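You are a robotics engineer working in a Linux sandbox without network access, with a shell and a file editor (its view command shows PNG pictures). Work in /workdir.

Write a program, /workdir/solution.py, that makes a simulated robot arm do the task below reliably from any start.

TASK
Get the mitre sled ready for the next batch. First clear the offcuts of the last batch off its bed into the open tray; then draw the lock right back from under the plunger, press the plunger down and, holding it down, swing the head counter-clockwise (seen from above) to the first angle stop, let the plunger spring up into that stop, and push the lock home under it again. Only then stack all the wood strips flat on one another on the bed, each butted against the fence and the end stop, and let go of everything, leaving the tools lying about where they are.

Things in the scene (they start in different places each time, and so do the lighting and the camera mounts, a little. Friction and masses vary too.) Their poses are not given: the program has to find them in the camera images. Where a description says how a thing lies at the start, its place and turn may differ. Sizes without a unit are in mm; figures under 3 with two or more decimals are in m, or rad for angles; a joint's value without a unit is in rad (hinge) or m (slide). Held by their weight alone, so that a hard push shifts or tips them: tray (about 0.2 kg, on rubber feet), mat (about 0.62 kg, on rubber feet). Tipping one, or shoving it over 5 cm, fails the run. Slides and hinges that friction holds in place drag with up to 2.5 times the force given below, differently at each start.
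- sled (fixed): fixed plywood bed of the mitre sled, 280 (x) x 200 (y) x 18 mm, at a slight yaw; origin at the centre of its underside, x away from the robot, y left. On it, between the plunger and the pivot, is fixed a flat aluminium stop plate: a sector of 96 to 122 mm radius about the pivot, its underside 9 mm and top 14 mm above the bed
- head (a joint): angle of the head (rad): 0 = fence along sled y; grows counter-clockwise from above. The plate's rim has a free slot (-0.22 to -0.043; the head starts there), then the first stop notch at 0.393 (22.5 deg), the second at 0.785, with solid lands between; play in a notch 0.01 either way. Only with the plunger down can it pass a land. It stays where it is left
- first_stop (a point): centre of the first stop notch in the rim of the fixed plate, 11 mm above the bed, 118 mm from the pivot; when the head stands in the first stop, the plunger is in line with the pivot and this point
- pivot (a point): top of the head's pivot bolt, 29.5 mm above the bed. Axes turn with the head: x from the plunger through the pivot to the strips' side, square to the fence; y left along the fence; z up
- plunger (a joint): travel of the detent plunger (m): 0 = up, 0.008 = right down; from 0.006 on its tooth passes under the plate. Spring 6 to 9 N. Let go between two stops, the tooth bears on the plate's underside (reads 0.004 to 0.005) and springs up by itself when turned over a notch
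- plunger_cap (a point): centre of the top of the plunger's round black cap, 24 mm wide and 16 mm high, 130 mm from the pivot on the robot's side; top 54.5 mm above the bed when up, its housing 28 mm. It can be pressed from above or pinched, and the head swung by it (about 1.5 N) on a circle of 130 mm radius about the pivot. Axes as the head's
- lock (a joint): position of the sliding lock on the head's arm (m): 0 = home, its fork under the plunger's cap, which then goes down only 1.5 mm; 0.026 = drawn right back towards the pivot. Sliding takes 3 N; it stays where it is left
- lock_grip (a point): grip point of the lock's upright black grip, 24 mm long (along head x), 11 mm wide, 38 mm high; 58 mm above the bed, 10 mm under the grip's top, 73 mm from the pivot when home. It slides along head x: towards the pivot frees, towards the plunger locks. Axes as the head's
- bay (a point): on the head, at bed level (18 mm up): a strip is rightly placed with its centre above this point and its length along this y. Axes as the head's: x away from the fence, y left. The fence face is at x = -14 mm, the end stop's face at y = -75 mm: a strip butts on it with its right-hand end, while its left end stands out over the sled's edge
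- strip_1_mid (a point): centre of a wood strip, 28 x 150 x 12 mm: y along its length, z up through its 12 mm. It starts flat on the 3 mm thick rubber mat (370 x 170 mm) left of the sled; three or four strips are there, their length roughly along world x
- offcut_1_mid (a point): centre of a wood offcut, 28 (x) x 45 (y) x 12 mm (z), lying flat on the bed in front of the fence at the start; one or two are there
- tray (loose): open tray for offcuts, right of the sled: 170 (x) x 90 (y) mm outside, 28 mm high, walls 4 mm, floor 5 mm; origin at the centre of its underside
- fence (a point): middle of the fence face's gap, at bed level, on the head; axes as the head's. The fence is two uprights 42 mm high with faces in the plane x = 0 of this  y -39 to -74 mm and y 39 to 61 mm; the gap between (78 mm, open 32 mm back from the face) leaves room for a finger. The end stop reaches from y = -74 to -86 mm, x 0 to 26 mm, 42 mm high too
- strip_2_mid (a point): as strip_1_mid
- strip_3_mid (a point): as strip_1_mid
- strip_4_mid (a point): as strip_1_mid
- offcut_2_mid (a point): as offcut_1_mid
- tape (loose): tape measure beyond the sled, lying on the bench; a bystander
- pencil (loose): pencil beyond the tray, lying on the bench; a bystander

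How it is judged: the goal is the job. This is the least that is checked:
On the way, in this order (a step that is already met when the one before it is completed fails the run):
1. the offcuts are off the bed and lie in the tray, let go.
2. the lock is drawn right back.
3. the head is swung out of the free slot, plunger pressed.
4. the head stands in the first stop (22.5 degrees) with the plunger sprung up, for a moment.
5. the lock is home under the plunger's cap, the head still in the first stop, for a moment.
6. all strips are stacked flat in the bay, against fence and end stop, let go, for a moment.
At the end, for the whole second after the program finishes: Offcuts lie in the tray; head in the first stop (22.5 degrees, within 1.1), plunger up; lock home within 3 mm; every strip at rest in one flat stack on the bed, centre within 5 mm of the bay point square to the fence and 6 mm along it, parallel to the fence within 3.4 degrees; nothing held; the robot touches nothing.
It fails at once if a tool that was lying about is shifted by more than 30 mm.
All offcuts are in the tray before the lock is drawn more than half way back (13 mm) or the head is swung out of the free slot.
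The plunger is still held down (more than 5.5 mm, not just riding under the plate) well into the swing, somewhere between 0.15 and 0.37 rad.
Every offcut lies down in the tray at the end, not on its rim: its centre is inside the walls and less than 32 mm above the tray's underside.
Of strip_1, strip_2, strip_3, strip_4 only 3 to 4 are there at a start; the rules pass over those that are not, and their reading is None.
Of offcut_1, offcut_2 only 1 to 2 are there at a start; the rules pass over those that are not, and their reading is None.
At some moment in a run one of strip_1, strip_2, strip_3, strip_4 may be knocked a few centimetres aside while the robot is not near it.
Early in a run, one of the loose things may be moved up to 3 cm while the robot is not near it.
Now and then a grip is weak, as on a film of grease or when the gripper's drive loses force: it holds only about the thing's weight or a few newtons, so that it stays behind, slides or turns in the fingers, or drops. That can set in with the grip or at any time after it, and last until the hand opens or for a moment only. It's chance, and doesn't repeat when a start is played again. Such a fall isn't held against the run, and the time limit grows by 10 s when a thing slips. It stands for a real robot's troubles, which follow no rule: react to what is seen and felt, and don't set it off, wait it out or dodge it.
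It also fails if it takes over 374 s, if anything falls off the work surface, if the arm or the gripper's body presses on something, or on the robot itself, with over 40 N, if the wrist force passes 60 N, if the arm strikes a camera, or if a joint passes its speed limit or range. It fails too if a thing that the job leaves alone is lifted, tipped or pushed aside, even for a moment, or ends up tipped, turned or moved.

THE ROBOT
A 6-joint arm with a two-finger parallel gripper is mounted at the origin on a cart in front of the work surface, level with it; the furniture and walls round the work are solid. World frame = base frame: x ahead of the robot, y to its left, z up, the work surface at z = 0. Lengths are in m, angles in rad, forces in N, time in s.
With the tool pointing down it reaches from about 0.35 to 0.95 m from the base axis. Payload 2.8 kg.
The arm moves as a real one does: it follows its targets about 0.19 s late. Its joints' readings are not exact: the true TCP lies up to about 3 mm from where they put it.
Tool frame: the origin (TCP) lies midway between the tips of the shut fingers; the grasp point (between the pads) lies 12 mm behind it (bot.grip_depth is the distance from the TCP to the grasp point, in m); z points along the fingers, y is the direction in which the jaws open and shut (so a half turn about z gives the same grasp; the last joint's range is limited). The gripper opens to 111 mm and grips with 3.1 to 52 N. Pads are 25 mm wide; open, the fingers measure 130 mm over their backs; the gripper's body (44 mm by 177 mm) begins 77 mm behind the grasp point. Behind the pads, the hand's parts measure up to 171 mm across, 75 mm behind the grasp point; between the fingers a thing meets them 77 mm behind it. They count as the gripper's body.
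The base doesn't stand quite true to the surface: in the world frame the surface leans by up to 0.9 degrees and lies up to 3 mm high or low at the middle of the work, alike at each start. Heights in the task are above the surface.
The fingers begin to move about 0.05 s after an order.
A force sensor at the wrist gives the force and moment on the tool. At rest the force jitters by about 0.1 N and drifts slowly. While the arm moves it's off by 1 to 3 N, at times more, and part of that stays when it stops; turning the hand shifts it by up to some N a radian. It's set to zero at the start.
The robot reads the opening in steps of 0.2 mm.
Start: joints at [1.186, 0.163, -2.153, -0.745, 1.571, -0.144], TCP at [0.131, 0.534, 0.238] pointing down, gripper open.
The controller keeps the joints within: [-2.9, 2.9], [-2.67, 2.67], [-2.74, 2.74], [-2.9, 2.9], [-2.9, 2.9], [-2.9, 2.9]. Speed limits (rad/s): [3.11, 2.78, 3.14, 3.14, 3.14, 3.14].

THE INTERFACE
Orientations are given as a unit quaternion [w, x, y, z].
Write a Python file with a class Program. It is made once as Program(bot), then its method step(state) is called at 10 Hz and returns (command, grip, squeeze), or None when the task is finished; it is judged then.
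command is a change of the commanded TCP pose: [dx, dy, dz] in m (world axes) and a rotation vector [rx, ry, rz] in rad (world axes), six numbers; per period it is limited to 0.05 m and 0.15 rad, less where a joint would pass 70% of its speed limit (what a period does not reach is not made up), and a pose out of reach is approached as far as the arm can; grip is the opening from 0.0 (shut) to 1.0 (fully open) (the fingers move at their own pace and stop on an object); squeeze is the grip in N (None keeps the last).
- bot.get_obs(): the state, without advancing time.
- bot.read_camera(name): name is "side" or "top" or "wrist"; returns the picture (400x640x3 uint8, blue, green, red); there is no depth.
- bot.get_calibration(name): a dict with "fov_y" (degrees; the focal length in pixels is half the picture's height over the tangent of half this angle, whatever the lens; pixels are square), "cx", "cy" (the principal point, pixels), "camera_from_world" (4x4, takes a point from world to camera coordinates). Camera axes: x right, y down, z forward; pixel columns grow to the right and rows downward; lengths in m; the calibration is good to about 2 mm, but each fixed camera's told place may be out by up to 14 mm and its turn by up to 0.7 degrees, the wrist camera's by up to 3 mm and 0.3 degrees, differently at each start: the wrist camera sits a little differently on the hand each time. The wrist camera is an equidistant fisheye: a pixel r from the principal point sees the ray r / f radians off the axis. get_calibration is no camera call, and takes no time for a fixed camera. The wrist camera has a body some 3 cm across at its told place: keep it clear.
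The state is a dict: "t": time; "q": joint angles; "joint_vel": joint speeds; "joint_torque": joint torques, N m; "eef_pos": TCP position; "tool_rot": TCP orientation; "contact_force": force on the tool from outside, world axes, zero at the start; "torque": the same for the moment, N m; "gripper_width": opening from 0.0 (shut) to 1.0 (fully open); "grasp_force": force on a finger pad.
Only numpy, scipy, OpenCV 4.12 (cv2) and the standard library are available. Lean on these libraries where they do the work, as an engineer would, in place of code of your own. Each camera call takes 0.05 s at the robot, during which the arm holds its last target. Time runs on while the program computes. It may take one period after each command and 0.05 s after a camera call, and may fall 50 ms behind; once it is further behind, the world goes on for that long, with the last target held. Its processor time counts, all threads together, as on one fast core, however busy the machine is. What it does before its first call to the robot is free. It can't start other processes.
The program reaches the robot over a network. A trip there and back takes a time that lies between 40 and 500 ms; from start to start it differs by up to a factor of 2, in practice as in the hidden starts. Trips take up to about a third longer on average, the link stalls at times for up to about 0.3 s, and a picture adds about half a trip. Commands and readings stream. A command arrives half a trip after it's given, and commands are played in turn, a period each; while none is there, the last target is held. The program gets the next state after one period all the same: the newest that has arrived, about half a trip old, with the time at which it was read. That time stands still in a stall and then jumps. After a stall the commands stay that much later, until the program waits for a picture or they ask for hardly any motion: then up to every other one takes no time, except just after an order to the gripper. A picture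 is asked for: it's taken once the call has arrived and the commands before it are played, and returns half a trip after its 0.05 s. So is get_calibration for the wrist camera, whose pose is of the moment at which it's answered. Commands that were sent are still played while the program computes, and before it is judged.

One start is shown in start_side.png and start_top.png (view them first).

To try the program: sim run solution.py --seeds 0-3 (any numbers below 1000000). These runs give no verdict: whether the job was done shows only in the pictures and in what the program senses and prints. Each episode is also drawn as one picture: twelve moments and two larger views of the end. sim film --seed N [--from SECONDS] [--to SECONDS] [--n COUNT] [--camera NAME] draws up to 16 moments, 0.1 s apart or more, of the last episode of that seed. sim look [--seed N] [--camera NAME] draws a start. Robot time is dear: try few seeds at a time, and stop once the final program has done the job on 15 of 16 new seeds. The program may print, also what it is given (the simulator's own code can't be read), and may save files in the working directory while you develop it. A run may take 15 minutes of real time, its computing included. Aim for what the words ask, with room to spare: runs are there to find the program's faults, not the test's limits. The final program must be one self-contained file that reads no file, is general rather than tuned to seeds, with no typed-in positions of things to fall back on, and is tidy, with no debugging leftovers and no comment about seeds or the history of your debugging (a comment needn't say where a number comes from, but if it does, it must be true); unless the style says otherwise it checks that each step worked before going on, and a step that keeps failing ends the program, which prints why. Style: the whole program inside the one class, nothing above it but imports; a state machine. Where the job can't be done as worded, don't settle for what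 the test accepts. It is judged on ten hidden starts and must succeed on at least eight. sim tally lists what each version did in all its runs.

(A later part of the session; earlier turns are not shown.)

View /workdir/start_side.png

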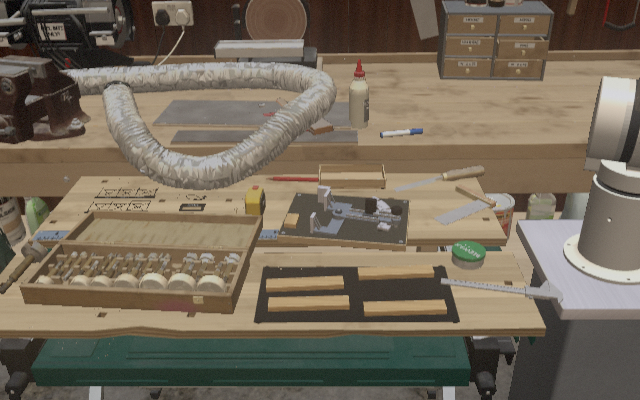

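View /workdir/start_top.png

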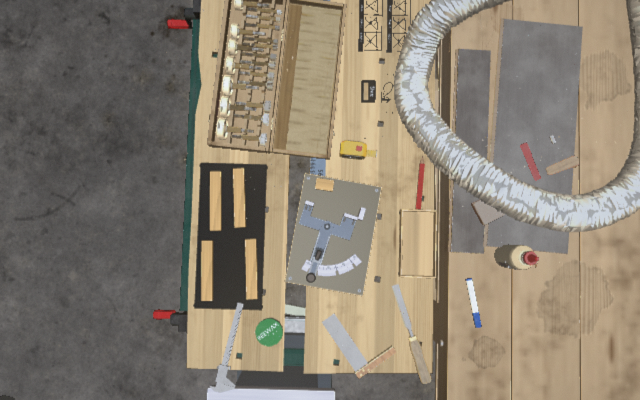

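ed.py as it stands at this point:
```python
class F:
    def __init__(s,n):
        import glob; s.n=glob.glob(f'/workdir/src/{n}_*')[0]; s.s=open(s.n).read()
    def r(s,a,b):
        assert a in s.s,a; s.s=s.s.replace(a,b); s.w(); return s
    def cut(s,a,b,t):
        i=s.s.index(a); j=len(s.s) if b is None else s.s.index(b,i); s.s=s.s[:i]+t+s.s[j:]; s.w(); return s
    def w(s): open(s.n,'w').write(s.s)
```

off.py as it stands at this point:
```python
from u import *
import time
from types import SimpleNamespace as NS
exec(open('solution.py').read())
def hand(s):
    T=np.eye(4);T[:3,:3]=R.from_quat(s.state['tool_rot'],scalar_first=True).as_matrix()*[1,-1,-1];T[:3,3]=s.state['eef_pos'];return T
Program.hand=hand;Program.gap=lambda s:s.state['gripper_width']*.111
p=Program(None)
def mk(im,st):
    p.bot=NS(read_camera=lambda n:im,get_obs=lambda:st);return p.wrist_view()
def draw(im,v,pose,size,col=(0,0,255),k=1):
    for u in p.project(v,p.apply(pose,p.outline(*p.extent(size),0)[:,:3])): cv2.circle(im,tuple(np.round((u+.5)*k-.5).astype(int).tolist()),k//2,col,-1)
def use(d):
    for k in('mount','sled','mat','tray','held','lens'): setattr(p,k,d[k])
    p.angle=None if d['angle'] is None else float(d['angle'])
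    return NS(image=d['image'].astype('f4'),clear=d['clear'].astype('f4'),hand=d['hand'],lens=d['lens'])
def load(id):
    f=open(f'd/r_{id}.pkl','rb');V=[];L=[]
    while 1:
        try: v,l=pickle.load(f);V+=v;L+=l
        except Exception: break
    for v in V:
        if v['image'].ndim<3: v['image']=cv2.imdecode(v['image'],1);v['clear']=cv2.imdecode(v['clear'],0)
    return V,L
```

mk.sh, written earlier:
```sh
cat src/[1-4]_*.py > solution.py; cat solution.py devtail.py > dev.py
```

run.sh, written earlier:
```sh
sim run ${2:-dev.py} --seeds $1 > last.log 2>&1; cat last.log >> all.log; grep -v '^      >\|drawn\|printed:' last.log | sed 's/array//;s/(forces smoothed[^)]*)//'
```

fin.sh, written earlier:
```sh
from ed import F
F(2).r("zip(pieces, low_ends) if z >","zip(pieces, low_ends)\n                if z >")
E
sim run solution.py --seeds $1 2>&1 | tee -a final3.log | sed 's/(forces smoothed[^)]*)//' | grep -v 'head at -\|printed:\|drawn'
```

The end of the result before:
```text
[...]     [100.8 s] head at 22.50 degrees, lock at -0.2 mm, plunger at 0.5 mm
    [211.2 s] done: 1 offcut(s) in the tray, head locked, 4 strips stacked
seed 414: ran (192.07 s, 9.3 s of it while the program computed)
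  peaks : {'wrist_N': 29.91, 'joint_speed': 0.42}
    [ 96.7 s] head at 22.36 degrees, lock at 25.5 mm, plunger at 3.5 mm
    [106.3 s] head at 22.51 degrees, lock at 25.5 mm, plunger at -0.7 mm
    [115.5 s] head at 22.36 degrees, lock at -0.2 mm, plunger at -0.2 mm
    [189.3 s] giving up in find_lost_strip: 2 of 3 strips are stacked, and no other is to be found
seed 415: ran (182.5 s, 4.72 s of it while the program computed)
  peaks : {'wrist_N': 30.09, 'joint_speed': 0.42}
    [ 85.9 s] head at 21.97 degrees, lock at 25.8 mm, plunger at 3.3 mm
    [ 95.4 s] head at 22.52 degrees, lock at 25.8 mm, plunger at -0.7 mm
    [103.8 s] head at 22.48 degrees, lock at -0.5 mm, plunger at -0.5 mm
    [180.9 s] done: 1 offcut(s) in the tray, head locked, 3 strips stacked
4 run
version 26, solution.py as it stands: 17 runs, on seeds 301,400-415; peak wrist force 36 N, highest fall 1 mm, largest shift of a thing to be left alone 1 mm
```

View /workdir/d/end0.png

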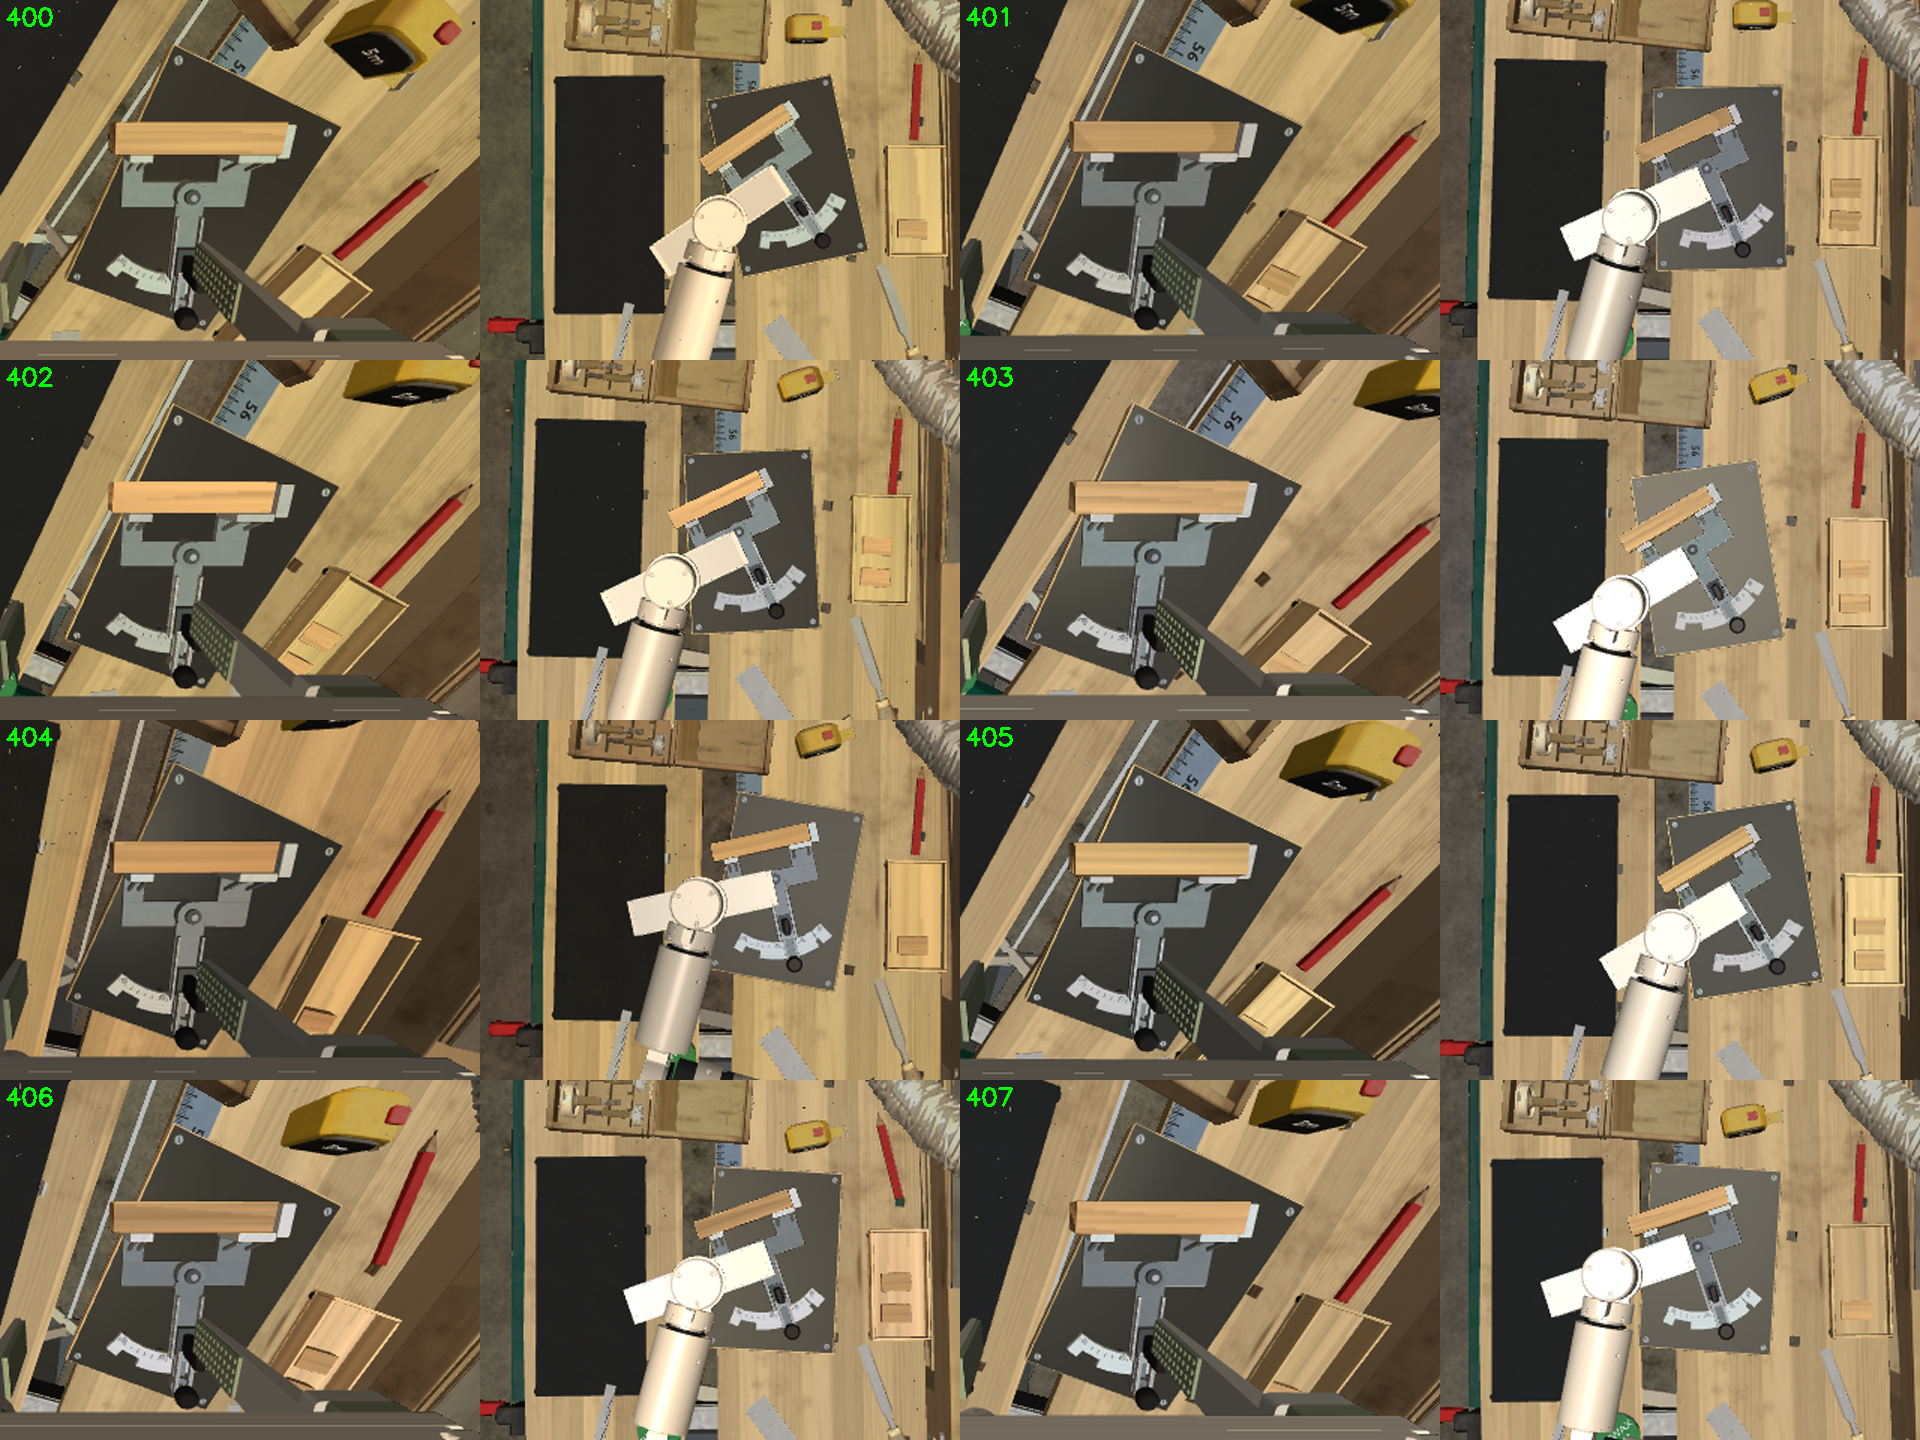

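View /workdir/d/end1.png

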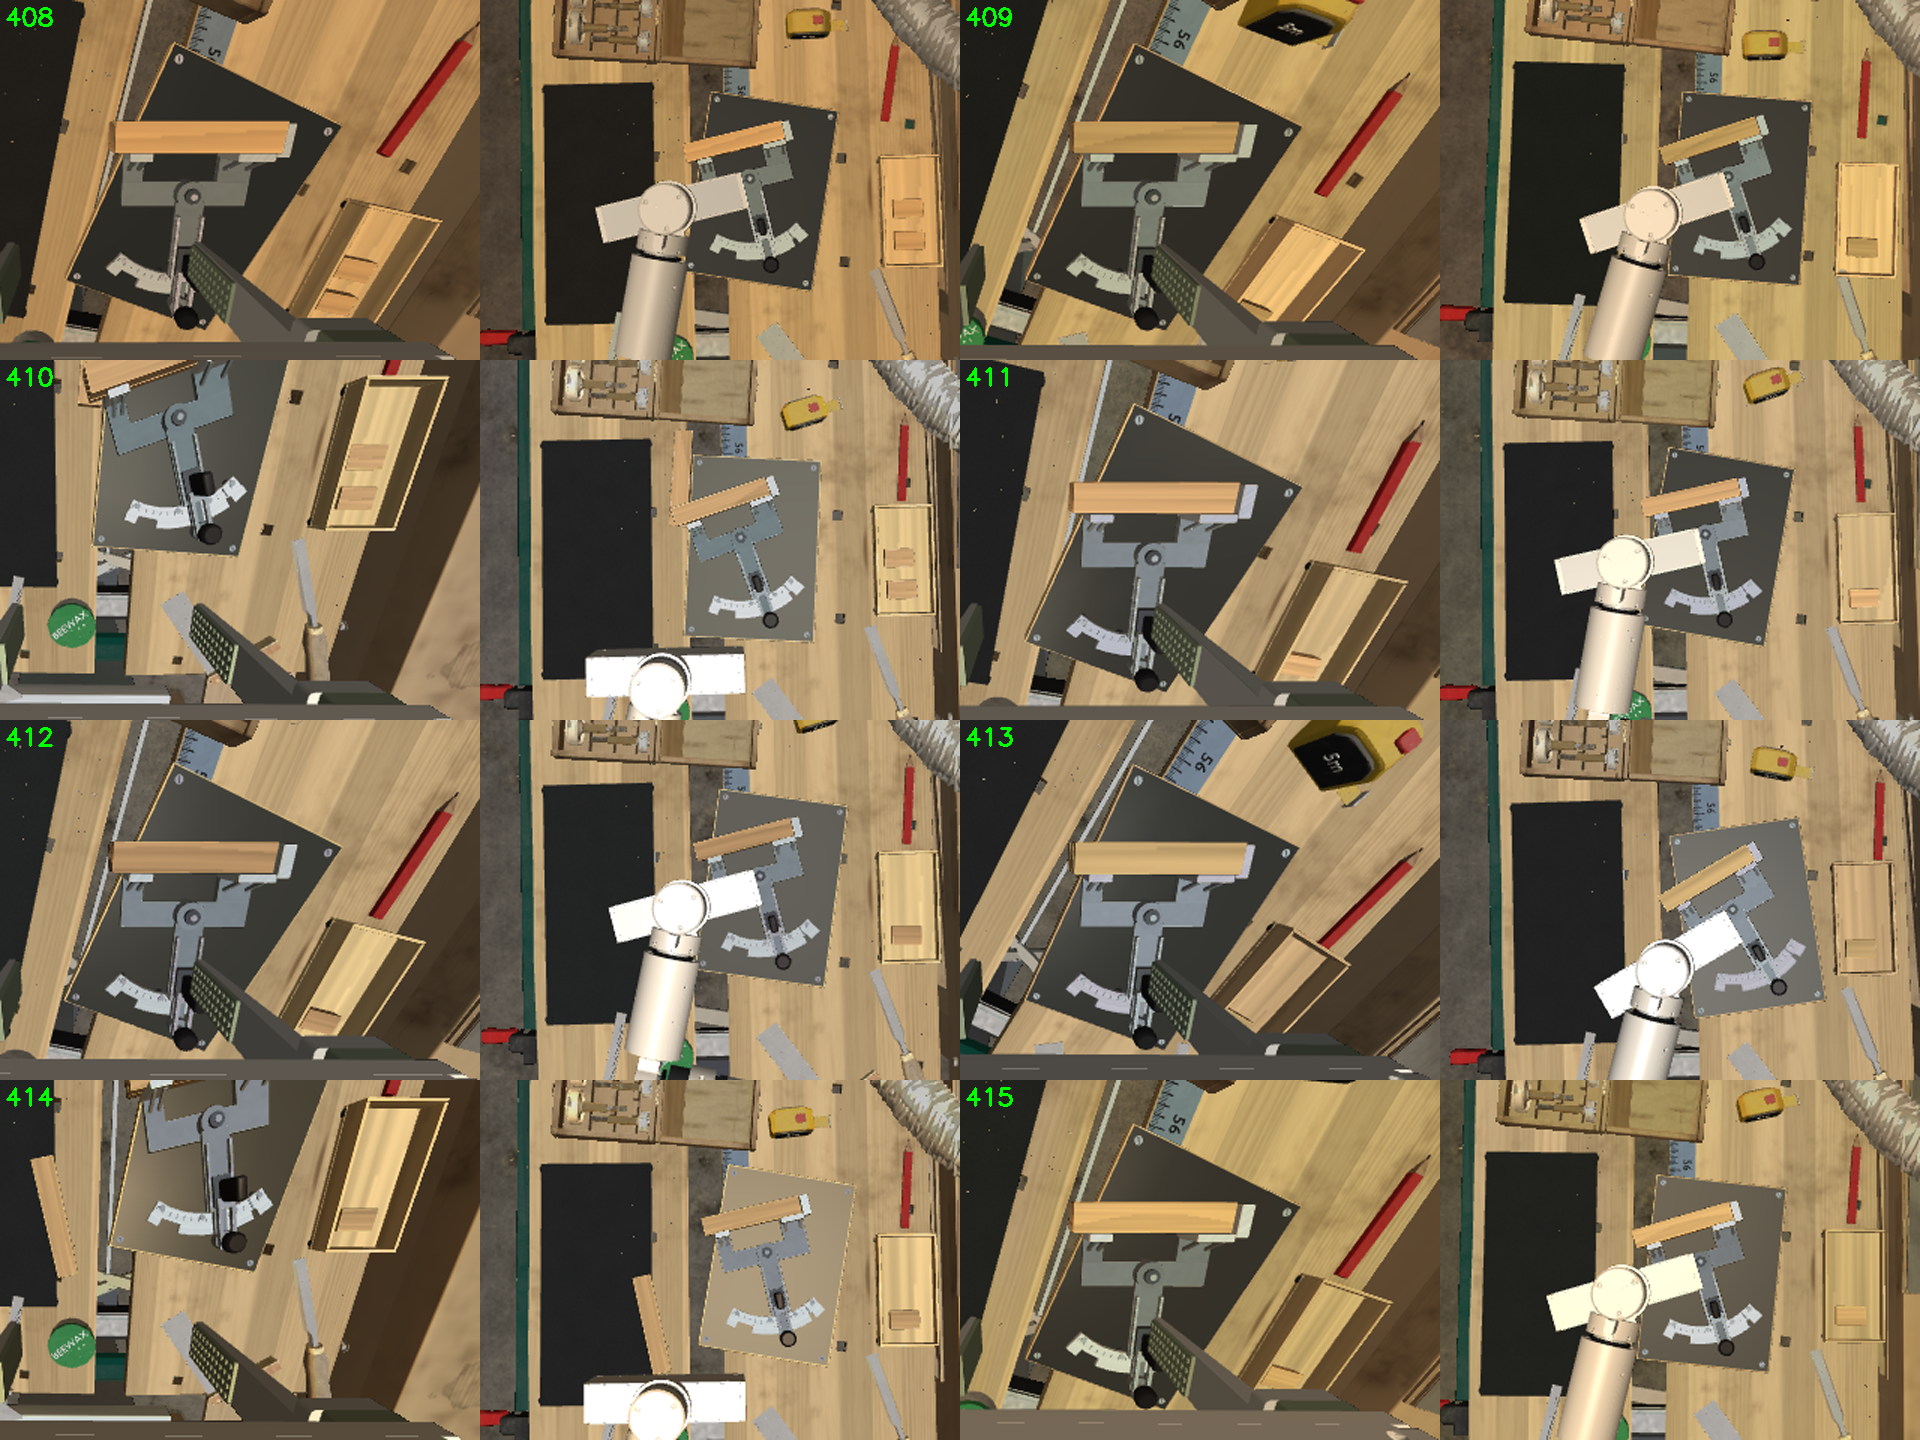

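```bash
cd /workdir && python3 - <<'E' && sh mk.sh && awk 'length>120{print FNR}' solution.py && sh run.sh 410,414 | grep -v 'head at\|read_stack\|carry_strip ('
from ed import F
f=F(2)
f.r('''        self.bare_bench = {self.STRIP: [], self.OFFCUT: []}     # early pictures with no such piece astray
        self.vain_searches = 0
''','''        self.bare_bench = []                        # pictures from before any wood was carried
        self.vain_searches = self.early_searches = 0
''')
f.r('''        self.stock = [piece for piece in self.stock if self.over(piece.pose, self.mat, self.MAT)]
        self.bare_bench[self.OFFCUT] = [view]
        if len(self.stock) >= self.strips:
            self.bare_bench[self.STRIP] = [view]
''','''        self.bare_bench = self.bare_bench or [view]
        self.stock = [piece for piece in self.stock if self.over(piece.pose, self.mat, self.MAT)]
''')
f.r('''        self.bare_bench[self.OFFCUT] += views
        if self.count_strips(views[1]) > self.strips:
            self.bare_bench[self.STRIP] += views[:2]
''','''        self.bare_bench += views
''')
f.r("self.bare_bench[self.OFFCUT].append(view)","self.bare_bench.append(view)")
f.r('''        if self.over(piece.pose, self.mat, self.MAT) or self.over(piece.pose, self.sled, self.BED):
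            return False
        earlier = (self.fit_piece([view], piece.pose, piece.size, self.LYING) for view in self.bare_bench[piece.size])
''','''        if self.over(piece.pose, self.mat, np.add(self.MAT, 0.014)) or self.over(piece.pose, self.sled, self.BED):
            return False
        # A strip can be knocked off the mat at any time, so only the first picture speaks against one.
        views = self.bare_bench[:1] if piece.size == self.STRIP else self.bare_bench
        earlier = (self.fit_piece([view], piece.pose, piece.size, self.LYING) for view in views)
''')
f.r('''        if not self.stock:
            return self.find_lost_strip
''','''        if not self.stock:
            return self.find_lost_strip
        if self.stacked + len(on_mat) < self.strips and self.early_searches < 3:
            # A strip that has left the mat goes first, before the stack overhangs the bench beside the sled.
            self.early_searches += 1
            return self.find_lost_strip
''')
f.r('''        if astray:
            self.vain_searches = 0
''','''        off_mat = [piece for piece in astray if not self.over(piece.pose, self.mat, self.MAT)]
        if off_mat and self.tidy:
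            astray = [max(off_mat, key=lambda piece: piece.support)]
        if astray:
            self.vain_searches = 0
''')
f.r('''        if self.vain_searches == len(homes):
            raise''','''        if self.tidy and self.stock:
            self.vain_searches = 0
        if self.vain_searches == len(homes):
            raise''')
f.r('''        self.vain_searches += 1
        if self.tidy and self.stock:
            self.vain_searches = 0
''','''        if self.tidy and self.stock:
            return self.check_stack
        self.vain_searches += 1
''')
f.r("return self.find_lost_strip if self.tidy and not self.stock else self.check_stack","return self.find_lost_strip if self.tidy else self.check_stack")
f.r('''        outward = self.piece.pose[:2, 3]''','''        if self.piece.height < 0.005 and self.coords(self.piece.pose, self.mat)[1] < -self.MAT[1] / 2 - 0.01:
            return self.drag_strip
        outward = self.piece.pose[:2, 3]''')
f.r('''    def pick_strip(self):
''','''    def drag_strip(self):
        """The chosen strip lies against the sled's side: drag it clear with the fingertips on its top."""
        self.say("a strip lies too close to the sled: dragging it clear")
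        strip = self.facing(self.level(self.piece.pose, self.piece.height), 0.0)
        spots = [self.in_reach(strip @ self.frame(x, 0.006, 0.008)) for x in (0, -0.03, 0.03, -0.055, 0.055)]
        berth = 0.04 if self.stacked else 0.0
        spot = max(spots, key=lambda spot: min(abs(self.coords(spot, self.bay(0))[1]), berth))
        self.opening = 0.0
        yield from self.travel(spot)
        yield from self.tare()
        if (yield from self.feel(-spot[:3, 2], 0.014, 1.3, 0.001)):
            yield from self.move(self.target @ self.frame(y=0.018), speed=0.02)
        return self.find_lost_strip

    def pick_strip(self):
''')
f.r('''            self.pick_strip: (16''','''            self.drag_strip: (3, self.check_stack),
            self.pick_strip: (16''')
f.r("self.part_strips: (4,","self.part_strips: (6,").r("self.find_lost_strip: (10,","self.find_lost_strip: (12,")
E
```

```text
seed 410: ran (264.28 s, 9.79 s of it while the program computed)
  peaks : {'wrist_N': 30.12, 'joint_speed': 0.43}
    ID 29392 trip 0.27
       count 4.27
       sled [ 539.6 -129.4   17.8  -70.9    6.    -4. ] -0.148 mount [2.8 1.1 2.9 1.2 0.5 1.1]
         39.8 pick (([-0.2, -0.2,  0.5, -4.2,  0. ,  0. ]), 12.6, 1.0)
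         63.3 pick (([-0.6,  0.1,  0.1, -2.8,  0. ,  0. ]), 12.0, 1.0)
    [142.6 s] a strip lies too close to the sled: dragging it clear
         164.4 pick (([-0.4,  1.3,  0.7, -1.3,  0. , -0. ]), -4.3, 0.99)
    [185.6 s] 1 of 4 strips stacked
         190.9 pick (([-0.3,  0.6,  1.9, -0.3,  0. , -0. ]), 0.0, 1.0)
    [211.5 s] 2 of 4 strips stacked
         216.9 pick (([-1.2,  1.5,  3.4,  0.9,  0. , -0. ]), 0.3, 1.0)
    [236.8 s] 3 of 4 strips stacked
         242.4 pick (([-0.3,  0.7,  3. ,  0.5,  0. ,  0. ]), -0.7, 1.0)
    [262.7 s] 4 of 4 strips stacked
    [262.7 s] done: 2 offcut(s) in the tray, head locked, 4 strips stacked
seed 414: ran (206.56 s, 14.33 s of it while the program computed)
  peaks : {'wrist_N': 30.86, 'joint_speed': 0.42}
    ID 20120 trip 0.29
       count 3.15
       sled [ 553.5 -165.5   17.5 -178.5    6.6   -5.2] -0.188 mount [ 1.5  0.2  1.9  0.8 -1.2  0.7]
         41.6 pick (([-0.1,  0.6, -0.2, -2. ,  0. ,  0. ]), 11.9, 1.0)
         128.7 pick (([-0.3,  1.3,  1.8,  4.3,  0. ,  0. ]), 1.4, 1.0)
    [149.9 s] 1 of 3 strips stacked
         161.9 pick (([-0.6, -0.1,  2.6,  4.8,  0. ,  0. ]), 1.0, 1.0)
    [184.3 s] 2 of 3 strips stacked
    [203.6 s] giving up in find_lost_strip: 2 of 3 strips are stacked, and no other is to be found
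2 run
```

```bash
cd /workdir && cat > t16.py <<'E'
from off import *
V,L=load(20120);o=[]
for d in [d for d in V if d['t']>183 and ('find_lost' in d['tag'] or 'choose_strip' in d['tag'])]:
    v=use(d);print(round(d['t']),d['tag'])
    face=p.grid(*p.extent(p.STRIP,-.005),0,.003)
    for i,pose in enumerate(p.find_rectangles(v,p.level(p.mat,-.003),.28,p.STRIP,np.arange(0,np.pi,.04),30)):
        c=p.coords(pose,p.mat)
        if abs(c[1]+.085)<.03 and -.12<c[0]<0:
            f=p.fit_rectangle([v],pose,p.STRIP,p.LYING,(2.5,2))
            e=p.outline(*p.extent(p.STRIP),0);m=p.match_edges(v,f,e,1.5)
            print('  ',i,(c[:4]*1e3).round(),(p.coords(f,p.mat)[:4]*1e3).round(),'wood',round(p.wood_share(v,pose,face),2),'sup',round(p.support(v,f,p.STRIP),2),[round(float(m.found[e[:,6]==k].mean()),2) for k in range(4)],np.median(p.colours(v,f,face).reshape(-1,3),0))
    u=p.project(v,p.apply(p.mat,np.array([[-.06,-.085,.012]])))[0].astype(int)
    o.append(cv2.resize(cv2.getRectSubPix(d['image'],(90,170),tuple(map(float,u))),None,fx=3,fy=3,interpolation=cv2.INTER_CUBIC))
cv2.imwrite('d/m.png',np.hstack(o))
E
python3 t16.py
```

View /workdir/d/m.png

```text
187 choose_strip/look_at_mat/look_down
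190 find_lost_strip/search/look_down
192 find_lost_strip/search/look_down
   1 [-63. -83.  12. 240.] [-63. -84.  12. 220.] wood 1.0 sup 0.91 [0.86, 1.0, 1.0, 0.0] [152.1299 199.0469 230.4502]
   13 [-60. -84.  12. 120.] [-62. -85.  12. 169.] wood 0.97 sup 0.7 [0.88, 1.0, 0.96, 0.22] [152.9146 199.9746 231.1406]
   15 [-60. -86.  12. 360.] [-63. -85.  12. 284.] wood 0.95 sup 0.76 [0.86, 1.0, 0.8, 0.0] [152.9395 200.1992 231.3271]
196 find_lost_strip/search/look_down
   28 [-67. -82.  12. 160.] [-64. -83.  13. 167.] wood 0.96 sup 0.44 [0.74, 1.0, 0.66, 0.22] [191.71   235.0654 250.1387]
198 find_lost_strip/search/look_down
   26 [-67. -82.  12. 200.] [-64. -80.  12. 227.] wood 1.0 sup 0.27 [0.56, 0.89, 0.06, 0.33] [184.8237 231.0312 248.1816]
201 find_lost_strip/search/look_down
   24 [-67. -83.  12. 160.] [-63. -84.  14. 193.] wood 0.98 sup 0.73 [0.8, 1.0, 1.0, 0.67] [179.3613 227.4746 246.083 ]
204 find_lost_strip/search/look_down
   2 [-64. -83.  12. 200.] [-62. -85.  13. 212.] wood 1.0 sup 0.97 [1.0, 1.0, 1.0, 0.89] [158.3062 206.0742 234.7798]
```

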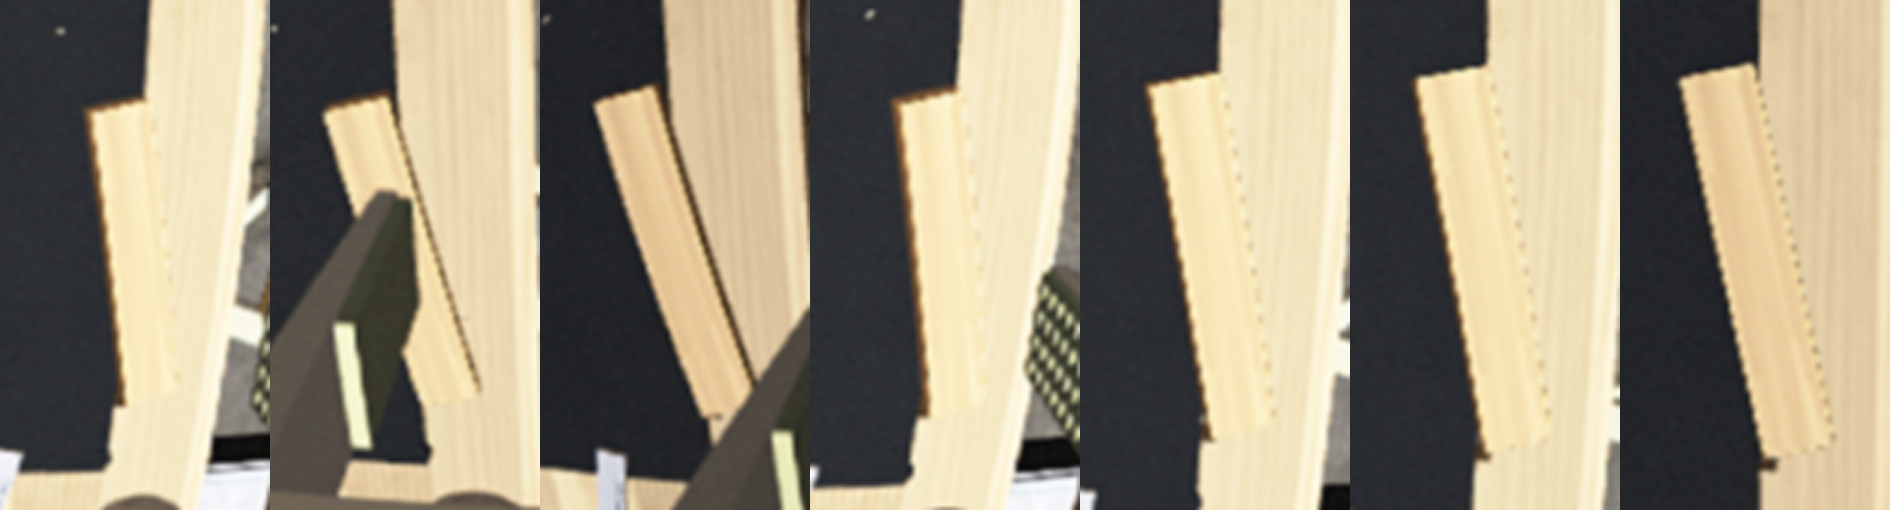

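```bash
cd /workdir && python3 - <<'E' && sh mk.sh && cat > t17.py <<'E2'
from ed import F
F(4).r('''        for z in heights:
            for pose in self.find_rectangles(views[0], self.level(centre, z), span, size, yaws, 30):''','''        for view, z in product(views, heights):
            for pose in self.find_rectangles(view, self.level(centre, z), span, size, yaws, 30):''').r("self.wood_share(views[0], pose, face) > 0.9:","self.wood_share(view, pose, face) > 0.9:")
F(1).r("from types import","from itertools import product\nfrom types import")
F(2).r("self.mat @ self.frame(-0.1, -0.08)","self.mat @ self.frame(-0.1, -0.14)")
E
from off import *
import glob
for id in [f[4:-4] for f in glob.glob('d/r_*.pkl')]:
  V,L=load(id);S=[d for d in V if 'find_lost_strip' in d['tag']]
  for i in range(0,len(S)-1,2):
    p.bare_bench=[use(V[0])];vs=[use(d) for d in S[i:i+2]];t=time.process_time()
    c=p.level(p.frame(-.04,.03)@vs[1].hand@p.frame(.08,.02),0)
    P=p.find_pieces(vs,c,.25,p.STRIP,.012*np.arange(-.4,4,1.3),p.ASKEW)
    P=[q for q in P if q.height-abs(q.pose[2,0])*.075>p.MAT_TOP+.003 and not p.is_furniture(q)]
    print(id,round(S[i]['t']),'%.1fs'%(time.process_time()-t),[((p.coords(q.pose,p.mat)[:3]*1e3).round().tolist(),round(float(q.support),2)) for q in P if not p.over(q.pose,p.sled,p.BED)])
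E2
python3 t17.py; sh run.sh 414 | grep -v 'head at\|read_stack\|carry_strip ('
```

```text
76888 214 4.7s []
76888 220 11.9s [([-139.0, 82.0, 15.0], 0.84)]
96032 215 6.1s []
96032 226 5.6s [([41.0, -93.0, 11.0], 0.97)]
63872 184 6.5s [([117.0, -110.0, 12.0], 0.97)]
33552 191 6.1s [([100.0, -51.0, 13.0], 1.0), ([96.0, 27.0, 14.0], 0.91), ([-58.0, 5.0, 14.0], 0.91)]
29392 141 7.3s [([93.0, 7.0, 13.0], 1.0), ([-84.0, -52.0, 14.0], 1.0), ([95.0, -132.0, 12.0], 0.93), ([-84.0, 8.0, 13.0], 0.91)]
29392 159 5.1s [([93.0, 7.0, 12.0], 1.0), ([-84.0, -52.0, 13.0], 1.0), ([95.0, -116.0, 10.0], 0.99), ([-84.0, 8.0, 12.0], 0.91)]
66824 172 4.9s [([-102.0, 54.0, 14.0], 1.0), ([-47.0, 18.0, 15.0], 1.0)]
20120 121 10.6s [([90.0, 12.0, 15.0], 1.0), ([-97.0, 17.0, 13.0], 0.91), ([-63.0, -84.0, 12.0], 0.88)]
20120 155 7.9s [([-97.0, 17.0, 13.0], 0.91), ([-63.0, -84.0, 13.0], 0.85)]
20120 190 4.8s [([-63.0, -84.0, 12.0], 0.88)]
20120 196 4.4s [([-63.0, -84.0, 13.0], 0.76)]
20120 201 3.8s [([-63.0, -85.0, 14.0], 0.84)]
68424 212 3.4s []
68424 218 4.9s []
68424 223 4.5s []
90896 120 4.5s [([98.0, -71.0, 13.0], 1.0), ([77.0, 21.0, 13.0], 0.91), ([-10.0, 8.0, 13.0], 0.91)]
seed 414: ran (234.05 s, 14.24 s of it while the program computed)
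  peaks : {'wrist_N': 30.29, 'joint_speed': 0.42}
    ID 20120 trip 0.29
       count 3.15
       sled [ 553.5 -165.4   17.6 -178.3    6.7   -5.1] -0.188 mount [ 1.5  0.2  1.9  0.8 -1.2  0.7]
         41.5 pick (([ 0.5,  1.4, -0.4,  3.8,  0. ,  0. ]), 11.6, 1.0)
         131.1 pick (([0. , 0.4, 1.3, 4.3, 0. , 0. ]), -0.9, 0.85)
    [138.2 s] pick_strip: The piece has left the fingers.
    [141.8 s] 0 of 3 strips stacked
         155.1 pick (([-0.7,  0.8, -0.2, -4.3,  0. , -0. ]), -2.2, 0.82)
    [178.2 s] 1 of 3 strips stacked
         183.9 pick (([-0.5,  1.3,  2. ,  2.7,  0. ,  0. ]), 0.9, 1.0)
    [205.0 s] 2 of 3 strips stacked
         211.0 pick (([-0.3,  0.8,  2.2, -2.4,  0. ,  0. ]), 0.5, 1.0)
    [232.5 s] 3 of 3 strips stacked
    [232.5 s] done: 1 offcut(s) in the tray, head locked, 3 strips stacked
1 run
```

```bash
cd /workdir && md5sum solution.py; awk 'length>120{print FNR}' solution.py; mv final3.log final_400.log; sh fin.sh 500-503 | grep -v ' of . strips stacked$'
```

```text
61f1da065399700fce9426d87cffc202  solution.py
seed 500: ran (228.61 s, 5.32 s of it while the program computed)
  peaks : {'wrist_N': 30.2, 'joint_speed': 0.4}
    [ 73.0 s] the grip feels weak: putting the piece back to grip it afresh
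    [ 73.2 s] pick_offcut: The piece has left the fingers.
    [130.6 s] head at 22.71 degrees, lock at 26.5 mm, plunger at 3.0 mm
    [139.4 s] head at 22.54 degrees, lock at 26.5 mm, plunger at -0.7 mm
    [147.8 s] head at 22.44 degrees, lock at -1.0 mm, plunger at -1.0 mm
    [227.1 s] done: 2 offcut(s) in the tray, head locked, 3 strips stacked
seed 501: ran (270.85 s, 7.45 s of it while the program computed)
  peaks : {'wrist_N': 27.07, 'joint_speed': 0.42}
    [127.2 s] head at 22.99 degrees, lock at 25.3 mm, plunger at 3.5 mm
    [136.5 s] head at 22.42 degrees, lock at 25.3 mm, plunger at -1.0 mm
    [145.8 s] head at 22.43 degrees, lock at -1.2 mm, plunger at -0.2 mm
    [159.7 s] pick_strip: The piece has left the fingers.
    [269.4 s] done: 2 offcut(s) in the tray, head locked, 3 strips stacked
seed 502: ran (244.77 s, 6.4 s of it while the program computed)
  peaks : {'wrist_N': 30.48, 'joint_speed': 0.42}
    [110.6 s] head at 22.58 degrees, lock at 25.8 mm, plunger at -0.5 mm
    [119.2 s] head at 22.48 degrees, lock at -0.2 mm, plunger at -0.2 mm
    [243.3 s] done: 2 offcut(s) in the tray, head locked, 4 strips stacked
seed 503: ran (212.91 s, 6.78 s of it while the program computed)
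  peaks : {'wrist_N': 27.63, 'joint_speed': 0.4}
    [113.8 s] head at 22.61 degrees, lock at 25.5 mm, plunger at 3.8 mm
    [122.4 s] head at 22.53 degrees, lock at 25.5 mm, plunger at -1.0 mm
    [131.2 s] head at 22.51 degrees, lock at -0.5 mm, plunger at -0.2 mm
    [211.4 s] done: 2 offcut(s) in the tray, head locked, 3 strips stacked
4 run
```

Call bash:
```json
{"restart": true}
```

```bash
cd /workdir; md5sum solution.py; grep '^seed .*: ' final3.log | grep -v drawn; timeout 20 sim tally | tail -1; timeout 330 sh fin.sh 504-507 | grep -v ' of . strips stacked$'
```

```text
61f1da065399700fce9426d87cffc202  solution.py
seed 500: ran (228.61 s, 5.32 s of it while the program computed)
seed 501: ran (270.85 s, 7.45 s of it while the program computed)
seed 502: ran (244.77 s, 6.4 s of it while the program computed)
seed 503: ran (212.91 s, 6.78 s of it while the program computed)
version 29, solution.py as it stands: 4 runs, on seeds 500-503; peak wrist force 30 N, highest fall 0 mm, largest shift of a thing to be left alone 1 mm
```

```bash
cd /workdir; grep '^seed .*: \|done\|giving' final3.log | grep -v drawn; pgrep -af 'sim run'; ls pics/film_*_50*; timeout 15 sim tally | tail -1; grep -n -i 'seed\|debug\|todo\|pickle\|open(' solution.py; python3 -c "
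import ast;print([type(n).__name__ for n in ast.parse(open('solution.py').read()).body])
import cv2,glob,numpy as np
o=[cv2.imread(glob.glob(f'pics/film_*_{s}.png')[0])[675:] for s in range(500,504)]
cv2.imwrite('d/end0.png',np.vstack(o))"
```

View /workdir/d/end0.png

```text
seed 500: ran (228.61 s, 5.32 s of it while the program computed)
    [227.1 s] done: 2 offcut(s) in the tray, head locked, 3 strips stacked
seed 501: ran (270.85 s, 7.45 s of it while the program computed)
    [269.4 s] done: 2 offcut(s) in the tray, head locked, 3 strips stacked
seed 502: ran (244.77 s, 6.4 s of it while the program computed)
    [243.3 s] done: 2 offcut(s) in the tray, head locked, 4 strips stacked
seed 503: ran (212.91 s, 6.78 s of it while the program computed)
    [211.4 s] done: 2 offcut(s) in the tray, head locked, 3 strips stacked
seed 504: ran (209.49 s, 5.75 s of it while the program computed)
    [208.0 s] done: 1 offcut(s) in the tray, head locked, 4 strips stacked
seed 505: ran (206.85 s, 4.95 s of it while the program computed)
    [205.3 s] done: 1 offcut(s) in the tray, head locked, 4 strips stacked
seed 506: ran (223.88 s, 5.66 s of it while the program computed)
    [222.4 s] done: 1 offcut(s) in the tray, head locked, 4 strips stacked
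pics/film_123_500.png
pics/film_123_501.png
pics/film_123_502.png
pics/film_123_503.png
version 29, solution.py as it stands: 8 runs, on seeds 500-507; peak wrist force 32 N, highest fall 1 mm, largest shift of a thing to be left alone 1 mm
['ImportFrom', 'ImportFrom', 'ImportFrom', 'Import', 'Import', 'ImportFrom', 'ImportFrom', 'ImportFrom', 'ClassDef']
```

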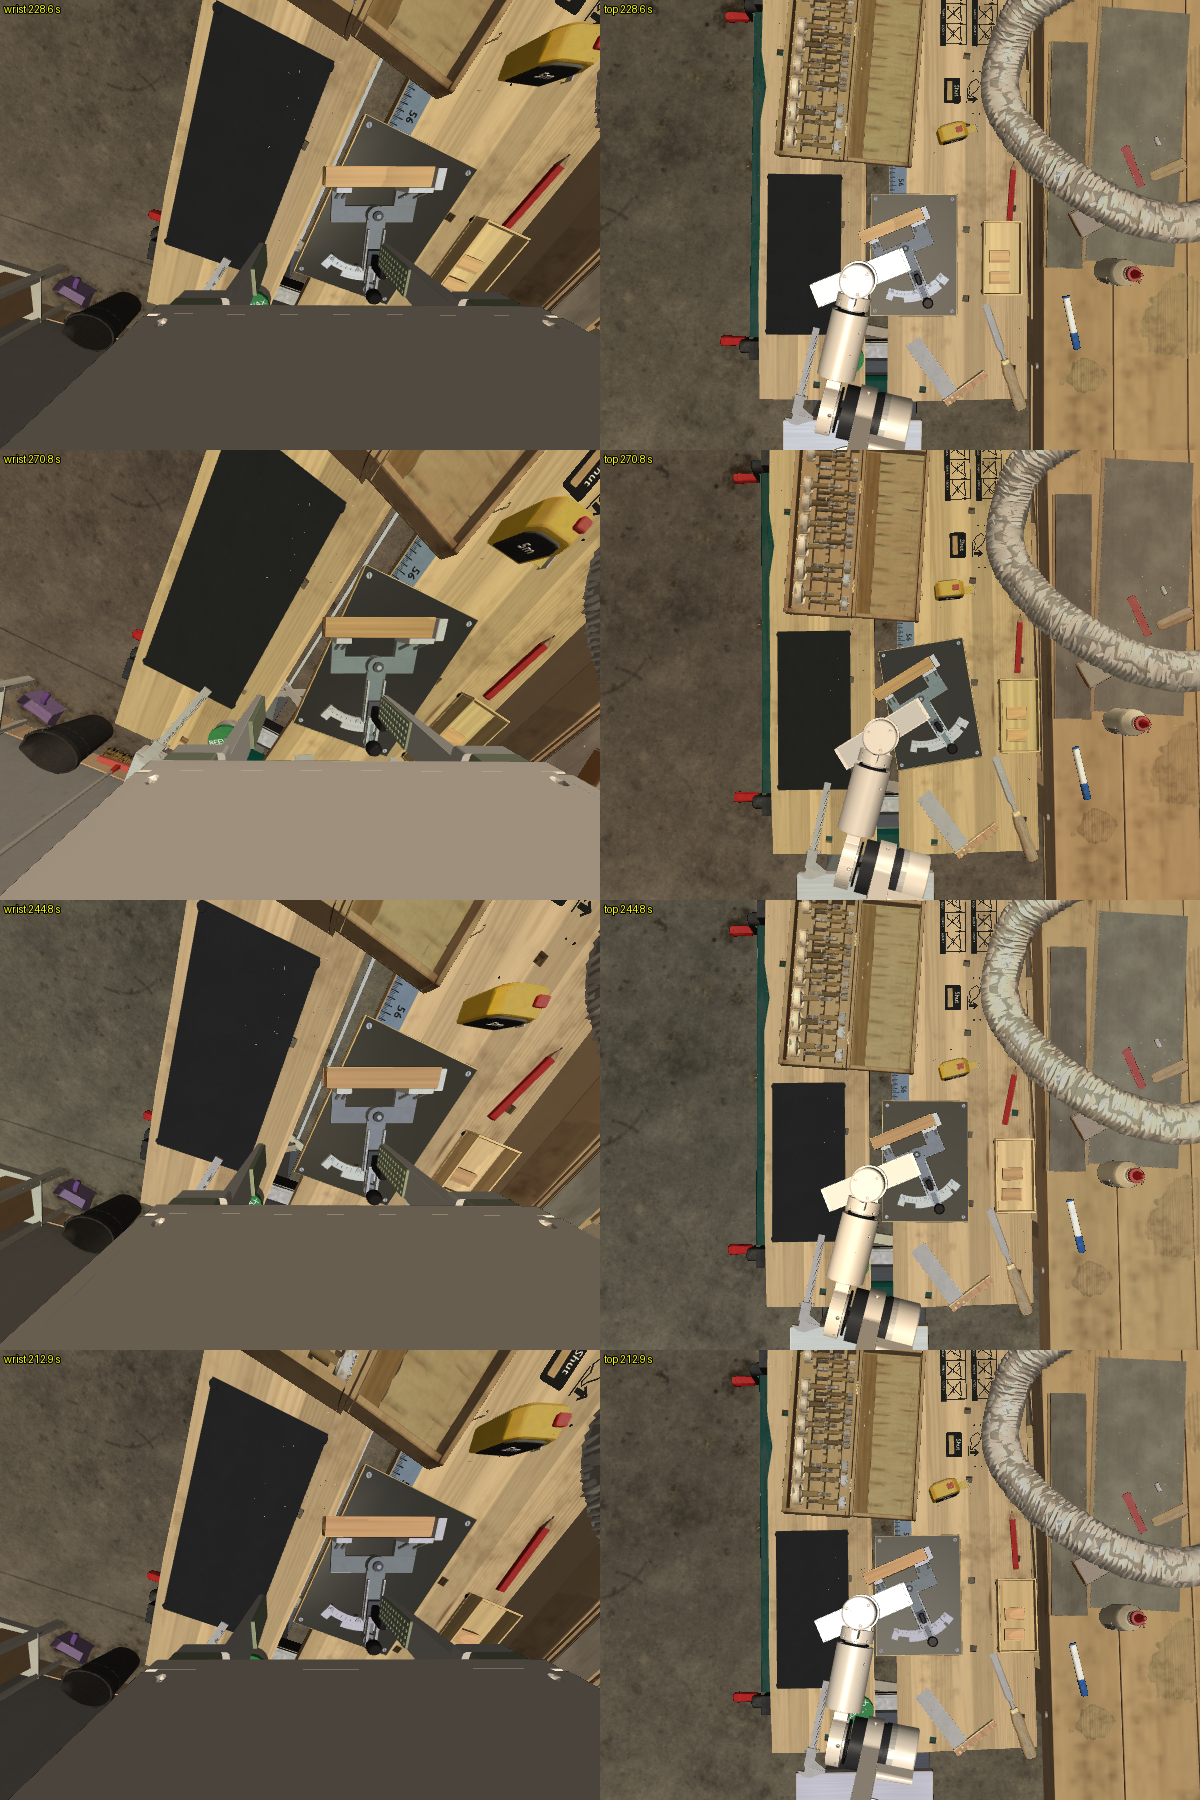

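```bash
cd /workdir && timeout 280 sim run solution.py --seeds 507 > s507.log 2>&1; cat s507.log; sed -n '/^seed 504: /,$p' final3.log | grep -v ' of . strips stacked$\|head at -\|printed' | cut -c1-130; timeout 10 sim tally | tail -1
```

```text
seed 504: ran (209.49 s, 5.75 s of it while the program computed)
  peaks (forces smoothed over 0.04 s; joint_speed as a share of its limit): {'wrist_N': 27.79, 'joint_speed': 0.42}
    [ 88.4 s] head at 21.97 degrees, lock at 26.0 mm, plunger at 3.8 mm
    [ 97.5 s] head at 22.73 degrees, lock at 26.3 mm, plunger at 0.3 mm
    [105.8 s] head at 22.73 degrees, lock at -0.5 mm, plunger at -0.5 mm
    [208.0 s] done: 1 offcut(s) in the tray, head locked, 4 strips stacked
seed 505: ran (206.85 s, 4.95 s of it while the program computed)
  peaks (forces smoothed over 0.04 s; joint_speed as a share of its limit): {'wrist_N': 28.77, 'joint_speed': 0.41}
    [ 85.8 s] head at 22.88 degrees, lock at 25.8 mm, plunger at 3.8 mm
    [ 94.2 s] head at 22.48 degrees, lock at 25.8 mm, plunger at -0.7 mm
    [102.8 s] head at 22.41 degrees, lock at -0.2 mm, plunger at -0.5 mm
    [205.3 s] done: 1 offcut(s) in the tray, head locked, 4 strips stacked
seed 506: ran (223.88 s, 5.66 s of it while the program computed)
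  peaks (forces smoothed over 0.04 s; joint_speed as a share of its limit): {'wrist_N': 31.76, 'joint_speed': 0.42}
    [ 90.9 s] head at 22.54 degrees, lock at 26.0 mm, plunger at 0.3 mm
    [ 99.6 s] head at 22.66 degrees, lock at -0.2 mm, plunger at 0.3 mm
    [165.5 s] pick_strip: The piece has left the fingers.
    [222.4 s] done: 1 offcut(s) in the tray, head locked, 4 strips stacked
version 29, solution.py as it stands: 8 runs, on seeds 500-507; peak wrist force 32 N, highest fall 1 mm, largest shift of a thing to be left alone 1 mm
```

```bash
cd /workdir && timeout 45 sim film --seed 507 --n 6 --camera top; cp $(ls -t pics/part_*_507.png | head -1) d/k507.png; md5sum solution.py
```

View /workdir/d/k507.png

```text
picture: /workdir/pics/part_15_507.png
61f1da065399700fce9426d87cffc202  solution.py
```

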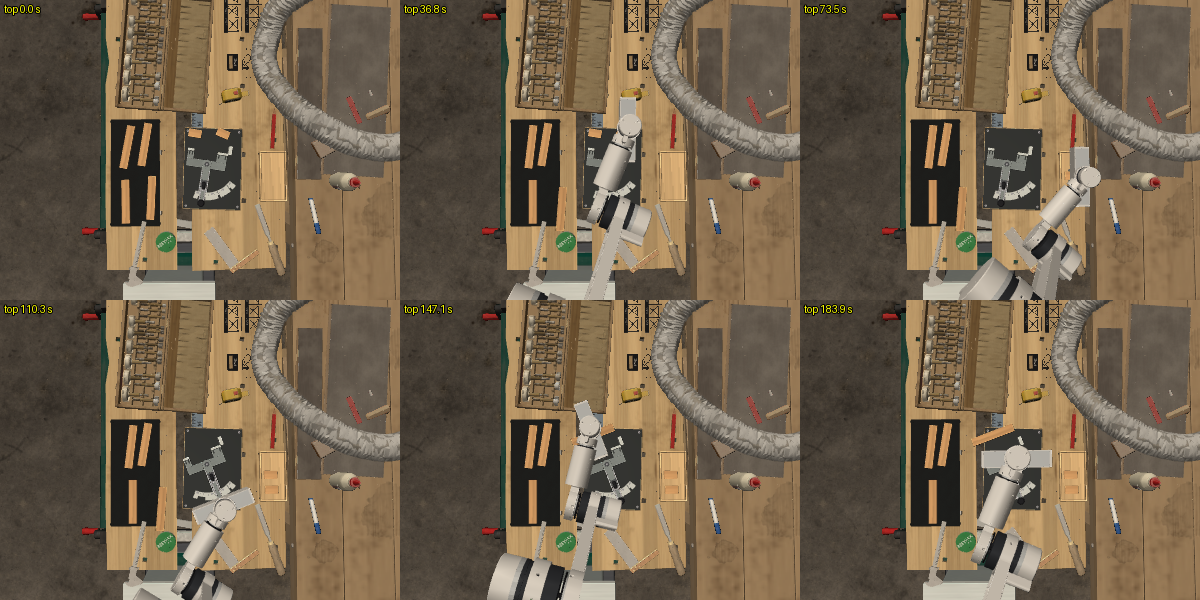

